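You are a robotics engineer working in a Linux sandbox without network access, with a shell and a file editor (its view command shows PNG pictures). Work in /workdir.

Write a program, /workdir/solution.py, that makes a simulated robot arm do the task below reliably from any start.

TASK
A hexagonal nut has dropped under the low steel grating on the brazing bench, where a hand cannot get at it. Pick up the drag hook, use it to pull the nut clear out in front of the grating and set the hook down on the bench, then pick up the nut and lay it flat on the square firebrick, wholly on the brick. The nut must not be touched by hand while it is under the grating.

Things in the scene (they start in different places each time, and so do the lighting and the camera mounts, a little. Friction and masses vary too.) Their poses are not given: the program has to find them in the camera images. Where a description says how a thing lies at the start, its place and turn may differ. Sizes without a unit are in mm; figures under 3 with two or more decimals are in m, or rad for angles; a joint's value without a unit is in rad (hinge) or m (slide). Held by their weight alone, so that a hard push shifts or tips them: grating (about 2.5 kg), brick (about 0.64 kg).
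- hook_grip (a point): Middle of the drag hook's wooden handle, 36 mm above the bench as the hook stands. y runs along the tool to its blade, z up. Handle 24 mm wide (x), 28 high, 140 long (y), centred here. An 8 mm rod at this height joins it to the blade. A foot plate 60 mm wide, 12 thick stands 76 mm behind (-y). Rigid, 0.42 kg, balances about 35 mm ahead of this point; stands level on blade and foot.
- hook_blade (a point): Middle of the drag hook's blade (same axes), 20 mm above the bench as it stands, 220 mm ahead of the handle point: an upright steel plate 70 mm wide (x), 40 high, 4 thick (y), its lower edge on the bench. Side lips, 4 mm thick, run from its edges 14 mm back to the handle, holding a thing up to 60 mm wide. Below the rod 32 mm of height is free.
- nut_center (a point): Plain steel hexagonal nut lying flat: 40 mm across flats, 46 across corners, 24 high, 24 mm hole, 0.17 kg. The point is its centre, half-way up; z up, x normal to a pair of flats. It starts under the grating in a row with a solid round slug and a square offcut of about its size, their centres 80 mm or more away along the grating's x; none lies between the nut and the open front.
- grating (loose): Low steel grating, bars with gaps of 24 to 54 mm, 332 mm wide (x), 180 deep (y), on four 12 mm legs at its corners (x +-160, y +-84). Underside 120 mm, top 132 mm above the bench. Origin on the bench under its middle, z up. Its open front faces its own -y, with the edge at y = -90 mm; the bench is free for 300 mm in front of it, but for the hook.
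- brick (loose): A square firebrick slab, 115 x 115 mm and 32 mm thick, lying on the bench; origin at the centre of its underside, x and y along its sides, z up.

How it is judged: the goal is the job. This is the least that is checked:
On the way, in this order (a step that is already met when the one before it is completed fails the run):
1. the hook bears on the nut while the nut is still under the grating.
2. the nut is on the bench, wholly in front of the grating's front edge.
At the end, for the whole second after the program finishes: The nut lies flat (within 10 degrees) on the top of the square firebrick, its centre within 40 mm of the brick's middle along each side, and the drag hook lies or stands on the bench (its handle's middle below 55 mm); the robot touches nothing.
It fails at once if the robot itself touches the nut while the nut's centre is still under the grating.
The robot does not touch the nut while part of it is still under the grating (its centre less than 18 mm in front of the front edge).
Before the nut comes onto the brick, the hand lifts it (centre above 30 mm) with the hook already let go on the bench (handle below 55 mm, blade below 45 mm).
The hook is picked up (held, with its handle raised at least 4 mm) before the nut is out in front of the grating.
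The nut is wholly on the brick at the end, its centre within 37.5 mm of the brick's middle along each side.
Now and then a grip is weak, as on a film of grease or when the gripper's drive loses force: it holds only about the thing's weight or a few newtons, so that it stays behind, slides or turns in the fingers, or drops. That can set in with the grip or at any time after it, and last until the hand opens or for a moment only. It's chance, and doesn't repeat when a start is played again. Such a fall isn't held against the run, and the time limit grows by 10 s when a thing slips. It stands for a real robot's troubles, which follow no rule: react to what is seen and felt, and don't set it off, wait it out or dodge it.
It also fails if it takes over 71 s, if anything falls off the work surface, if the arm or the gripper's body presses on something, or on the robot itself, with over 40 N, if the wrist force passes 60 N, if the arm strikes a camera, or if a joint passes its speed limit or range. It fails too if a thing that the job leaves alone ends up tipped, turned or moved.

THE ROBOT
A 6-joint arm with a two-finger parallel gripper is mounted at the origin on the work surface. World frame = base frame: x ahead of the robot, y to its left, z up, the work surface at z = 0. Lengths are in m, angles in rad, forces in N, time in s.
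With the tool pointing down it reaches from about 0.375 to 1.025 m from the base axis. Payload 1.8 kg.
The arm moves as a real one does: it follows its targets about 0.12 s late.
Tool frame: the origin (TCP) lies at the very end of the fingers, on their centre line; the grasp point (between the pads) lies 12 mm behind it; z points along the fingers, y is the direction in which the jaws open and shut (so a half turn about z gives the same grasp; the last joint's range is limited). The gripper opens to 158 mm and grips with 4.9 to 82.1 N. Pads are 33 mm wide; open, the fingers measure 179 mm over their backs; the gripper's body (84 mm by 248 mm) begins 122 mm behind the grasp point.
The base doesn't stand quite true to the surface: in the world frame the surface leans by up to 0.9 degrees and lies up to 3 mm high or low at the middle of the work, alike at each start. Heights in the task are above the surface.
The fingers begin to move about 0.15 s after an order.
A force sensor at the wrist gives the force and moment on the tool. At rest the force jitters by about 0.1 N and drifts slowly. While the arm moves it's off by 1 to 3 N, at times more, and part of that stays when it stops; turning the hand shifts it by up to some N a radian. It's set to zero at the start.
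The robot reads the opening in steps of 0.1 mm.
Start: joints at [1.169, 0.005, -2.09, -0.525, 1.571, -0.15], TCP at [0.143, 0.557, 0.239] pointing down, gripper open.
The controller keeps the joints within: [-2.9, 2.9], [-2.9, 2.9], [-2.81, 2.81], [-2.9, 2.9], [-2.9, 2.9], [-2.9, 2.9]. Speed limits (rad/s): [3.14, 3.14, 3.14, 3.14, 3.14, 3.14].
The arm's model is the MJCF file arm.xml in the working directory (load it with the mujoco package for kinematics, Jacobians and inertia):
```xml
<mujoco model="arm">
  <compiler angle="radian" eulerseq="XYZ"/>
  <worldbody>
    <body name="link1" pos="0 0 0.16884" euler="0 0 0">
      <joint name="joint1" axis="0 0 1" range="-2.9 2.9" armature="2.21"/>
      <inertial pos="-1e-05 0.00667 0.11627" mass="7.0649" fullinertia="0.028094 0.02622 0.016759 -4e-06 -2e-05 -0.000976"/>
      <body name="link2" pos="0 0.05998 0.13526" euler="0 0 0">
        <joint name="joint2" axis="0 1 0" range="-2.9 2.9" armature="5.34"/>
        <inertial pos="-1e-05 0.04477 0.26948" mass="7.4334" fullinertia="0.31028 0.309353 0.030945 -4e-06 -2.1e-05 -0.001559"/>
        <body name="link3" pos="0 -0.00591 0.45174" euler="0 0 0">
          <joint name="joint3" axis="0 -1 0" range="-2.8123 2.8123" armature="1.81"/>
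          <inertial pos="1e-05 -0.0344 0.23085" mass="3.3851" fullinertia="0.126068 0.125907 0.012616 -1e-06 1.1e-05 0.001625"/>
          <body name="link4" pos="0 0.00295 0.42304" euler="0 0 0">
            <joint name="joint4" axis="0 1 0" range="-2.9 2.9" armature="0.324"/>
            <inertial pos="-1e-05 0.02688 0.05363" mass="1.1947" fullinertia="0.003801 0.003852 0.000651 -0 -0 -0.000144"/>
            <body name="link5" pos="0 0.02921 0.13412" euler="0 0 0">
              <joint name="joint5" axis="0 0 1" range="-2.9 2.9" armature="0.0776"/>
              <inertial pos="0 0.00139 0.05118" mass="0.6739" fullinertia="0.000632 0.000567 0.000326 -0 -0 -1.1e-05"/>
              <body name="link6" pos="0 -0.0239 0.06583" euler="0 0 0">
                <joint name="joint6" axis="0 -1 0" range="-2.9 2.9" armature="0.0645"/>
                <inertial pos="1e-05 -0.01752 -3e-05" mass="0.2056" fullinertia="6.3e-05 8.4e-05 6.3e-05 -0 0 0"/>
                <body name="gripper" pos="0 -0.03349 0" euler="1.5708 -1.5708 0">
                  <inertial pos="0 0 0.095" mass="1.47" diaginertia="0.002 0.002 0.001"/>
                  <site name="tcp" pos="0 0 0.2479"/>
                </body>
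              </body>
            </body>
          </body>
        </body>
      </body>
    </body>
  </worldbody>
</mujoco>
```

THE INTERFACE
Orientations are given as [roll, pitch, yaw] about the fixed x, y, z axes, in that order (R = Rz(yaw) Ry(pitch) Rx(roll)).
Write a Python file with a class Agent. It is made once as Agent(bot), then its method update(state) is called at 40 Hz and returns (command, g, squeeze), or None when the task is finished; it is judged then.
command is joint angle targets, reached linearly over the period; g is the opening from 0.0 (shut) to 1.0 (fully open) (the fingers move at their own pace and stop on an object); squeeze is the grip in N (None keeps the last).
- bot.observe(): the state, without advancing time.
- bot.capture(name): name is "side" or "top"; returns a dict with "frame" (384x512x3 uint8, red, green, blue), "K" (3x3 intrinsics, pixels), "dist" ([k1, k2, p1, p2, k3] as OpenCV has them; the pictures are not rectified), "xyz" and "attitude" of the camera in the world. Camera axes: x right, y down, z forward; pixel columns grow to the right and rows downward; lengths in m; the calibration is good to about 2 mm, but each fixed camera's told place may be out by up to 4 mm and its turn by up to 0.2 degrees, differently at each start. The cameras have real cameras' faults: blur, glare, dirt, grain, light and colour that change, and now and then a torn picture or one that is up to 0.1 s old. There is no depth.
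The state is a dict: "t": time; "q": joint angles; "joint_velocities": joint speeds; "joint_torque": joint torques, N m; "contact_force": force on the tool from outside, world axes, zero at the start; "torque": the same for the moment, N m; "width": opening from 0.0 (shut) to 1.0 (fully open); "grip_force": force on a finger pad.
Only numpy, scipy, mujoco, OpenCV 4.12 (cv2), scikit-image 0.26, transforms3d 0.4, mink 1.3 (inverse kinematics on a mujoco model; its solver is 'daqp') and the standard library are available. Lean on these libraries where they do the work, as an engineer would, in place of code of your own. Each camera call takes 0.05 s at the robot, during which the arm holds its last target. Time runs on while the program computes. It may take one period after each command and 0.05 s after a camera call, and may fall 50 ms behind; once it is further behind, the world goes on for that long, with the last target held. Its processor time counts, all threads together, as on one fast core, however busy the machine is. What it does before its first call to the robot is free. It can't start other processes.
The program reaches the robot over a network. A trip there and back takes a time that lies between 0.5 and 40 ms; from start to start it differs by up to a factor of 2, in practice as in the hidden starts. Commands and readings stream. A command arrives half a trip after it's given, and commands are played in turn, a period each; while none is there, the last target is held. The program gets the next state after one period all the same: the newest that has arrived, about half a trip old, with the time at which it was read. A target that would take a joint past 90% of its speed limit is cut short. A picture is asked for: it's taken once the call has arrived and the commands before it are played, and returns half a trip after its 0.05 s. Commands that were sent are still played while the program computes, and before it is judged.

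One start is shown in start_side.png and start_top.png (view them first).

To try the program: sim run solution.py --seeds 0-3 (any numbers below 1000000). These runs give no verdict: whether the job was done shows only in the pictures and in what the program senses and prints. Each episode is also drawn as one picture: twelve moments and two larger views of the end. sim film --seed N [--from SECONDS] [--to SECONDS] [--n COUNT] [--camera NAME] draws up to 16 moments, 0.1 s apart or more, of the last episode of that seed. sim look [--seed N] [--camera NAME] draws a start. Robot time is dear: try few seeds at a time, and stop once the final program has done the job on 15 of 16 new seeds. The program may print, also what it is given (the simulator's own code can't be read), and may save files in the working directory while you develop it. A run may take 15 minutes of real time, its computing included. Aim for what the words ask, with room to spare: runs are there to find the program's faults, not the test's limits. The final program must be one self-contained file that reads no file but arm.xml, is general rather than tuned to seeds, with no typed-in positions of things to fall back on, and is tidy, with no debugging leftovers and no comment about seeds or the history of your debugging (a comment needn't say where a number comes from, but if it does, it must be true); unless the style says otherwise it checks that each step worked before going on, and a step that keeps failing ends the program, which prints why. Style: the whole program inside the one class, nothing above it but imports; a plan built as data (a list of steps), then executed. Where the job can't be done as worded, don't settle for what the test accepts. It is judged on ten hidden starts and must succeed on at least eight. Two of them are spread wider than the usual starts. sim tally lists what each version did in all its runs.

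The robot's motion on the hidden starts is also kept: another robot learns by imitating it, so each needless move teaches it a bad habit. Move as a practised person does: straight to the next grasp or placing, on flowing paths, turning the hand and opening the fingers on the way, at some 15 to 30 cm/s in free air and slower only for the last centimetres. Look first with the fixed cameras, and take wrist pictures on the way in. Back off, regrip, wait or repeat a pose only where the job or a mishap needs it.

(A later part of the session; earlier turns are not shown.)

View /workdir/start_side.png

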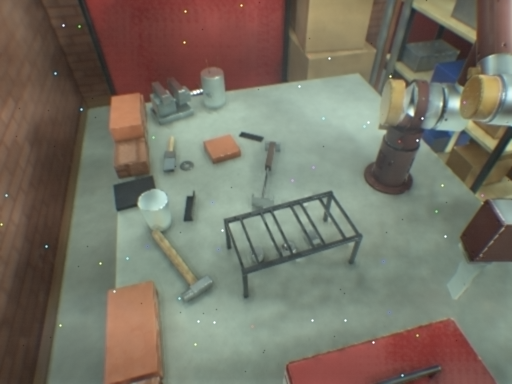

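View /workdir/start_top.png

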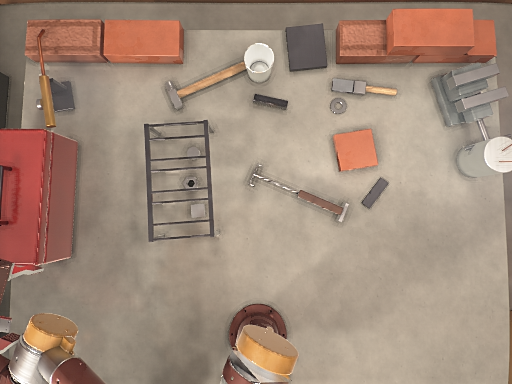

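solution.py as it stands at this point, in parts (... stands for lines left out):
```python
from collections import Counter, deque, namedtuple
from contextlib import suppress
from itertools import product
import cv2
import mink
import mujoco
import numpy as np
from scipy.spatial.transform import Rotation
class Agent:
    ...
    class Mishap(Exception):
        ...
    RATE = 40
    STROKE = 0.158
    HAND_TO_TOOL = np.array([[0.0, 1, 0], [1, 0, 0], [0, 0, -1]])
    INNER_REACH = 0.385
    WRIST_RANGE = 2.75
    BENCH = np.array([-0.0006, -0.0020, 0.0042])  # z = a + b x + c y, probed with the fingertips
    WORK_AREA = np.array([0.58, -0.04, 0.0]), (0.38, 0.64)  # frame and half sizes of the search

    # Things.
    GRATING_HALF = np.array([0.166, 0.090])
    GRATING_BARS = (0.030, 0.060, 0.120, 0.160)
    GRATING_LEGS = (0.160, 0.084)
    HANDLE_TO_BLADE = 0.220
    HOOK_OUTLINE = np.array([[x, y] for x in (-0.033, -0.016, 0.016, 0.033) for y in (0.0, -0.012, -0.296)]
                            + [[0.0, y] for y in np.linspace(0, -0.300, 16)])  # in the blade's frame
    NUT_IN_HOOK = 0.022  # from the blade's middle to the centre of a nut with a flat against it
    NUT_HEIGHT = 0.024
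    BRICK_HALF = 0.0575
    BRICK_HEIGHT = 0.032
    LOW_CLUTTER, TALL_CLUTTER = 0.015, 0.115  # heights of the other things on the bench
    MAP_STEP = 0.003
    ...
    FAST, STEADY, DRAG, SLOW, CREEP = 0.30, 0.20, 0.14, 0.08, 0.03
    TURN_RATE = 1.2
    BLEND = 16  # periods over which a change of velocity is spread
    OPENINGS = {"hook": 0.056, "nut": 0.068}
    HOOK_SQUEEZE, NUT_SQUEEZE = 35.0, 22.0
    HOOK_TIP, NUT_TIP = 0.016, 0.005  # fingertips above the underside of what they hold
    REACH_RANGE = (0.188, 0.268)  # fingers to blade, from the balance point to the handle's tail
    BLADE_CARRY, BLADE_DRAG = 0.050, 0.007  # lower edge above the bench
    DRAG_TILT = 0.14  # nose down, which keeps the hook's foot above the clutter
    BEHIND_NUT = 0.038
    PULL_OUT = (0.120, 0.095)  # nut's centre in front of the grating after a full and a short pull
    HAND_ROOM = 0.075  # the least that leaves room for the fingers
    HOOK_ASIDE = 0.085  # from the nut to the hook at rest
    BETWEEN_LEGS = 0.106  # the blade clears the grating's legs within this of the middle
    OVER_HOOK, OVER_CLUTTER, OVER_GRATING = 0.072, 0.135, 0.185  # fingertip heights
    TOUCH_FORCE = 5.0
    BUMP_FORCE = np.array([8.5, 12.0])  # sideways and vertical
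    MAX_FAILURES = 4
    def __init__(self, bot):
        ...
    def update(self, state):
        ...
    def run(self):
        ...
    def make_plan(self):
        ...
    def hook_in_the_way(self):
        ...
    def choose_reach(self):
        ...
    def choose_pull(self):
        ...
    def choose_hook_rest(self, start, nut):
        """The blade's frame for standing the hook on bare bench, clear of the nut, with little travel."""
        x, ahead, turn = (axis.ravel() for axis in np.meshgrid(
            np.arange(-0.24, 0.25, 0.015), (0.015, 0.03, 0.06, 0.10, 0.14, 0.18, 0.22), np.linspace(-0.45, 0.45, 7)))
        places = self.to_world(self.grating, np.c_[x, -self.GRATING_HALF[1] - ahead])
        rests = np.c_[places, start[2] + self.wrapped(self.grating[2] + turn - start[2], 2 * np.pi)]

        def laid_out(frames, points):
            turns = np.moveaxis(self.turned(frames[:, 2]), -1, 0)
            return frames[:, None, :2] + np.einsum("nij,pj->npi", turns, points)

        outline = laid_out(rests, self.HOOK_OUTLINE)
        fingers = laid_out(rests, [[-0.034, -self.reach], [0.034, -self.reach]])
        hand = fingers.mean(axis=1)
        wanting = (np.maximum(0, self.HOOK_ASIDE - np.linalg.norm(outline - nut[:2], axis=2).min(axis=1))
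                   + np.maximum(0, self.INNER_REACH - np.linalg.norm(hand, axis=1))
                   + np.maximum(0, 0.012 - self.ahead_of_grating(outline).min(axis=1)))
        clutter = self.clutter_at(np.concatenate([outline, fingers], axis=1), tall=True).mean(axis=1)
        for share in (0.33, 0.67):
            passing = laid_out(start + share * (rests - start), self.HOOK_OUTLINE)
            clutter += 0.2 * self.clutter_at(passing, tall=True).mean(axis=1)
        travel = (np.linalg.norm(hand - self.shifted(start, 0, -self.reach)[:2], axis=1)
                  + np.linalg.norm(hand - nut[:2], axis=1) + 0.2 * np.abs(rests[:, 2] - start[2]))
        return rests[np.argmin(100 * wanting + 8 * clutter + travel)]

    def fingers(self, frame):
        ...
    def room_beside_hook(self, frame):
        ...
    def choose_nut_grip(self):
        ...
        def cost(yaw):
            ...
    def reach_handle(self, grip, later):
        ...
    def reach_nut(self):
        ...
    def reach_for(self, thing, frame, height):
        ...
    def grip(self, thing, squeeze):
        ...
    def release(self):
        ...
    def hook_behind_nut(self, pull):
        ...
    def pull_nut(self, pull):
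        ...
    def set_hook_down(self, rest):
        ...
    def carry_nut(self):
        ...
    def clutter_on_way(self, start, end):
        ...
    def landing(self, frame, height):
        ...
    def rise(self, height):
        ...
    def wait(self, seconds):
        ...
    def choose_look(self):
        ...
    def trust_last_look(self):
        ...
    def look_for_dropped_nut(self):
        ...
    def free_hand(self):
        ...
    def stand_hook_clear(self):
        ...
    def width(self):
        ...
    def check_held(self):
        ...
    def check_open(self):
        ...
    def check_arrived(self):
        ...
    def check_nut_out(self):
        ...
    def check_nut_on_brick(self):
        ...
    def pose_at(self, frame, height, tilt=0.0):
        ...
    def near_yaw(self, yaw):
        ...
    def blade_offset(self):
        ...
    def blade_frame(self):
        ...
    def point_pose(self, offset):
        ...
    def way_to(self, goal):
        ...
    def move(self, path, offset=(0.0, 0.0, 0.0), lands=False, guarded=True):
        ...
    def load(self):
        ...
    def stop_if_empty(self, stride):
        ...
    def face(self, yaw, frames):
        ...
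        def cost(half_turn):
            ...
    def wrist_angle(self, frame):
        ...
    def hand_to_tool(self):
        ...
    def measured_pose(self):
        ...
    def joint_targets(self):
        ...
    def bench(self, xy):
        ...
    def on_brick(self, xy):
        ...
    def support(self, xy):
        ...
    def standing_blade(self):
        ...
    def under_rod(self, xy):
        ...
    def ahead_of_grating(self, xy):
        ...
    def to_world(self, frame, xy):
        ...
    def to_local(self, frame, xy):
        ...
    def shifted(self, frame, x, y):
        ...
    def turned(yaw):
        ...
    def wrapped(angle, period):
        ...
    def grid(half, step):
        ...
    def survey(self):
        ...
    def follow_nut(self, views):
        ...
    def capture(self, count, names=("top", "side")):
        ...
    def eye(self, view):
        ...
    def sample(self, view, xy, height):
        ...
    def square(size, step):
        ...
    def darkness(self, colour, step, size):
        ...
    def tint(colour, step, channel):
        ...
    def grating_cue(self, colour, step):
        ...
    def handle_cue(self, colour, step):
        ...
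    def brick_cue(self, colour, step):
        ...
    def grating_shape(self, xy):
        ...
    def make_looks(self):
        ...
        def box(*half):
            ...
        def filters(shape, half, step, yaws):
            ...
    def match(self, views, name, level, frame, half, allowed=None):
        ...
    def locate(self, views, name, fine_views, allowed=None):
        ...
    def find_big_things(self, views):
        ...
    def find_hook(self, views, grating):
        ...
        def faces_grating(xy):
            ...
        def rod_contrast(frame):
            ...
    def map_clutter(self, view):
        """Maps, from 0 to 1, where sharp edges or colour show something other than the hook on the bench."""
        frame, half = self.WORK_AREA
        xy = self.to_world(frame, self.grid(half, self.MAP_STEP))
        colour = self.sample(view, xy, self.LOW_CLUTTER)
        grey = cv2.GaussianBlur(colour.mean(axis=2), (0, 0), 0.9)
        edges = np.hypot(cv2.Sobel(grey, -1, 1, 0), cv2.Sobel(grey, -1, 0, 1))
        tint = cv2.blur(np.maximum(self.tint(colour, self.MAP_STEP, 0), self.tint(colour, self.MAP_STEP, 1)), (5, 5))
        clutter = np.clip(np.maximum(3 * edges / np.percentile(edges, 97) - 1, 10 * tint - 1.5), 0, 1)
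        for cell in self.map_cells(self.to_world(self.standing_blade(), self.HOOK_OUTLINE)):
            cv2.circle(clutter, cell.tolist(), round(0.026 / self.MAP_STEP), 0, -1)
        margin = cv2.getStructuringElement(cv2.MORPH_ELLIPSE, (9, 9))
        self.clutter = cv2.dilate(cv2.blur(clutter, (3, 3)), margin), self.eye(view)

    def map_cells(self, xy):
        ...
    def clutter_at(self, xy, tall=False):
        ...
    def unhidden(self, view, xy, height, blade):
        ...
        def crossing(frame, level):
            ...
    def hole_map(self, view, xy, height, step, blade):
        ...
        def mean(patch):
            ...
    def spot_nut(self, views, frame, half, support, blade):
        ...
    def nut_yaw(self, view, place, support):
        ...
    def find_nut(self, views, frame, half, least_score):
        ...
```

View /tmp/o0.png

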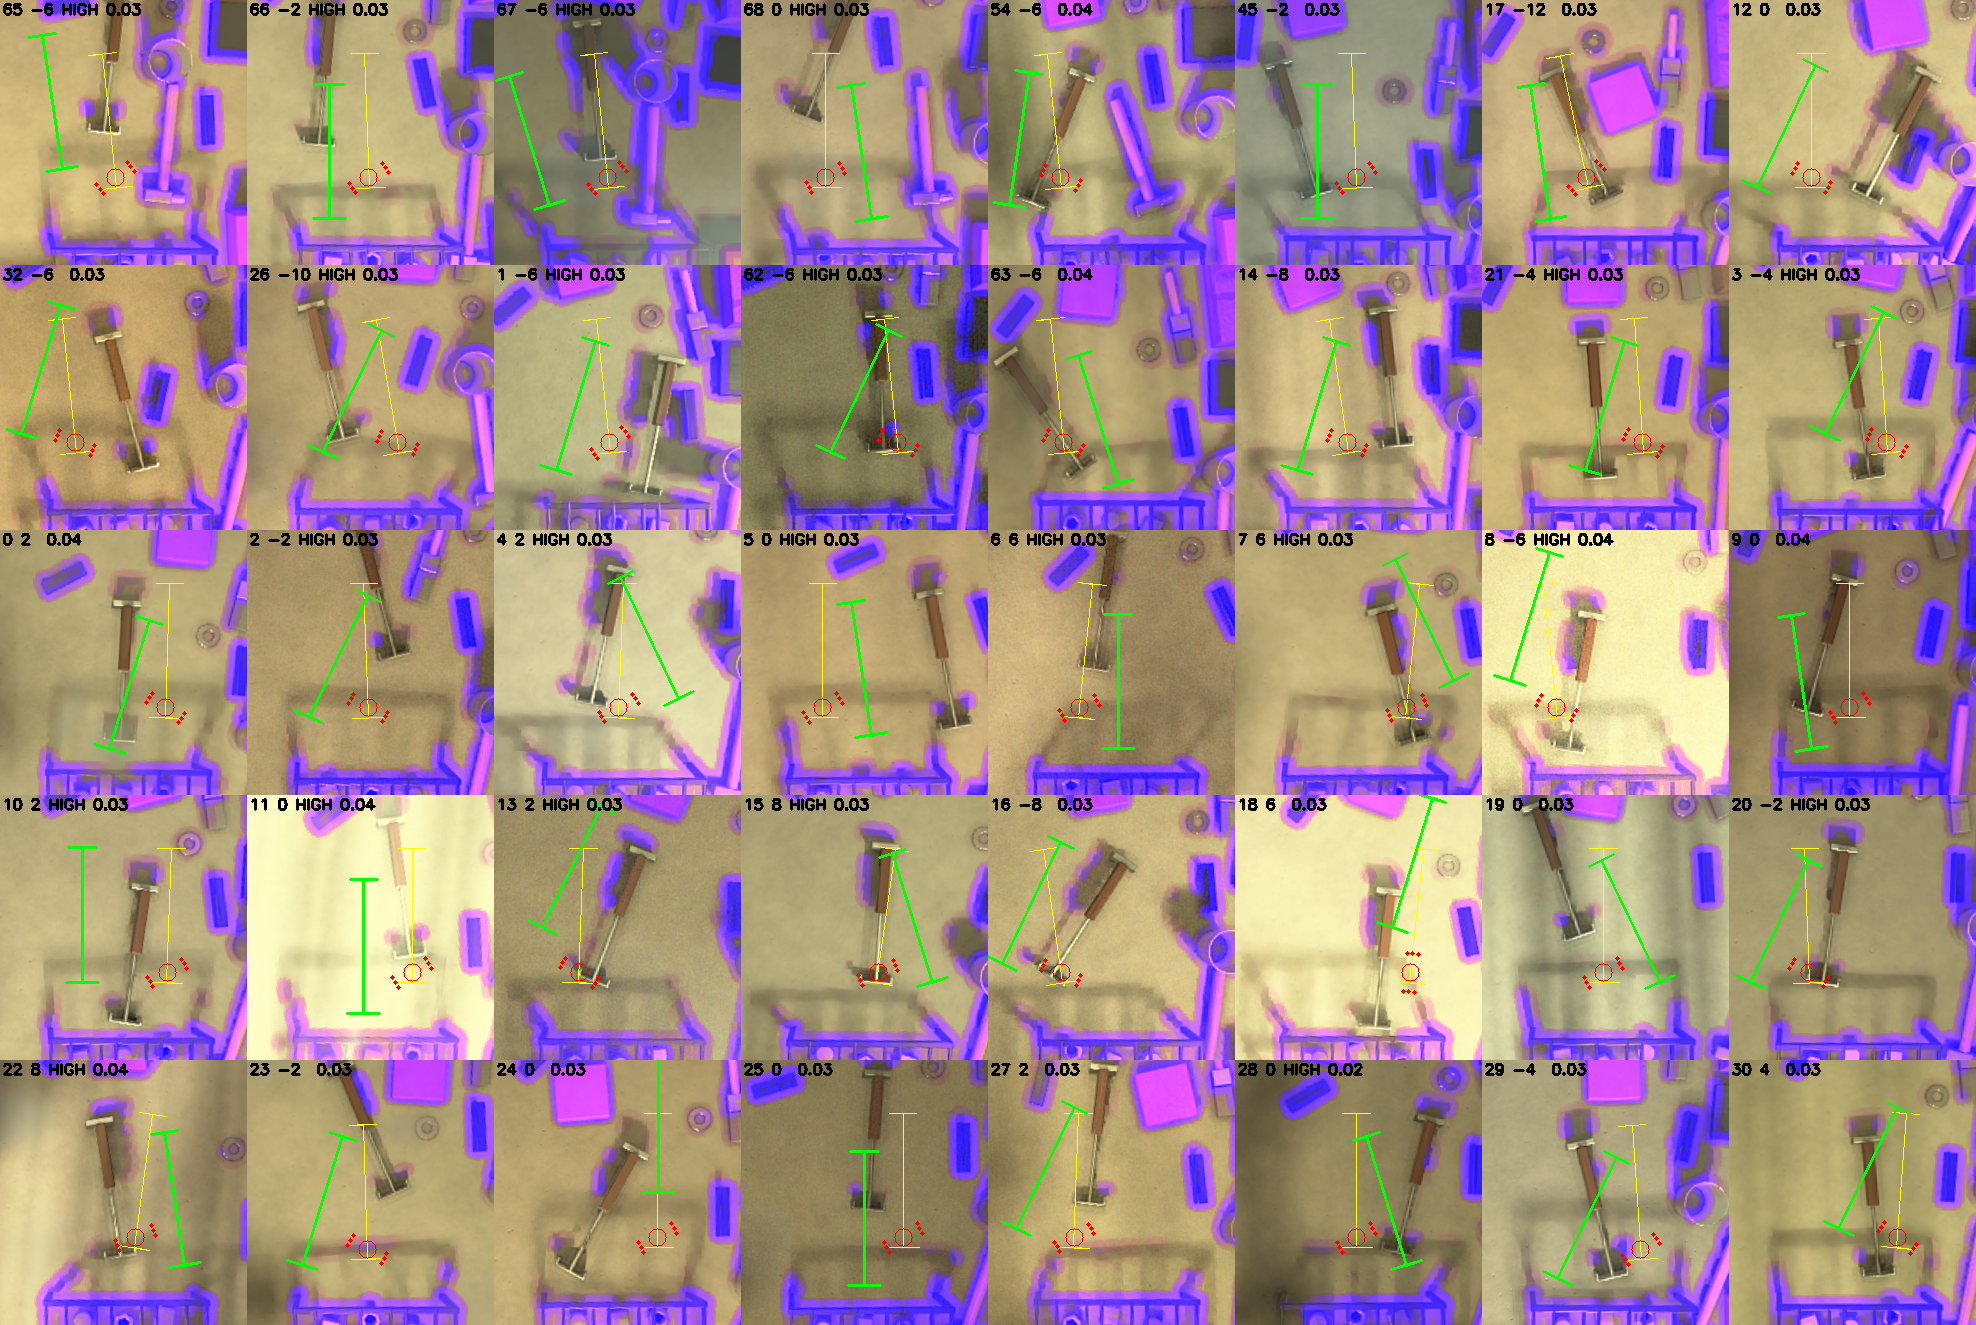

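```bash
cd /workdir; python - <<'E'
s=open('solution.py').read()
def rep(a,b,n=1):
    global s
    assert s.count(a)==n,(s.count(a),a); s=s.replace(a,b)
def sub(a,z,b):
    global s
    i=s.index(a); j=s.index(z,i); s=s[:i]+b+s[j:]
sub("        tint = cv2.blur(np.maximum","        margin = cv2.getS",'''        detail = cv2.GaussianBlur(np.abs(cv2.Laplacian(grey, -1)), (0, 0), 1.5)
        sharpness = np.maximum(edges / np.percentile(edges, 97),
                               1.6 * (detail - np.median(detail)) / np.percentile(detail, 97))
        tint = cv2.blur(np.maximum(self.tint(colour, self.MAP_STEP, 0), self.tint(colour, self.MAP_STEP, 1)), (5, 5))
        # The hook's own place is free, and edges near it are likely its shadow.
        weight = np.ones_like(grey)
        for radius, value in ((0.060, 0.55), (0.026, 0.0)):
            for cell in self.map_cells(self.to_world(self.standing_blade(), self.HOOK_OUTLINE)):
                cv2.circle(weight, cell.tolist(), round(radius / self.MAP_STEP), value, -1)
        clutter = np.clip(np.maximum(2.6 * weight * sharpness - 0.8, 10 * weight * tint - 1.5), 0, 1)
''')
rep('''        return rests[np.argmin(100 * wanting + 8 * clutter + travel)]''','''        straying = np.maximum(0, self.ahead_of_grating(outline).max(axis=1) - self.FREE_DEPTH)
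        return rests[np.argmin(100 * wanting + 8 * clutter + 2 * straying + travel)]''')
rep("    HANDLE_TO_BLADE = 0.220\n","    FREE_DEPTH = 0.300  # of the bench in front of the grating, which is mostly bare\n    HANDLE_TO_BLADE = 0.220\n")
open('solution.py','w').write(s)
E
python t9.py
```

View /tmp/o0.png

View /tmp/o1.png

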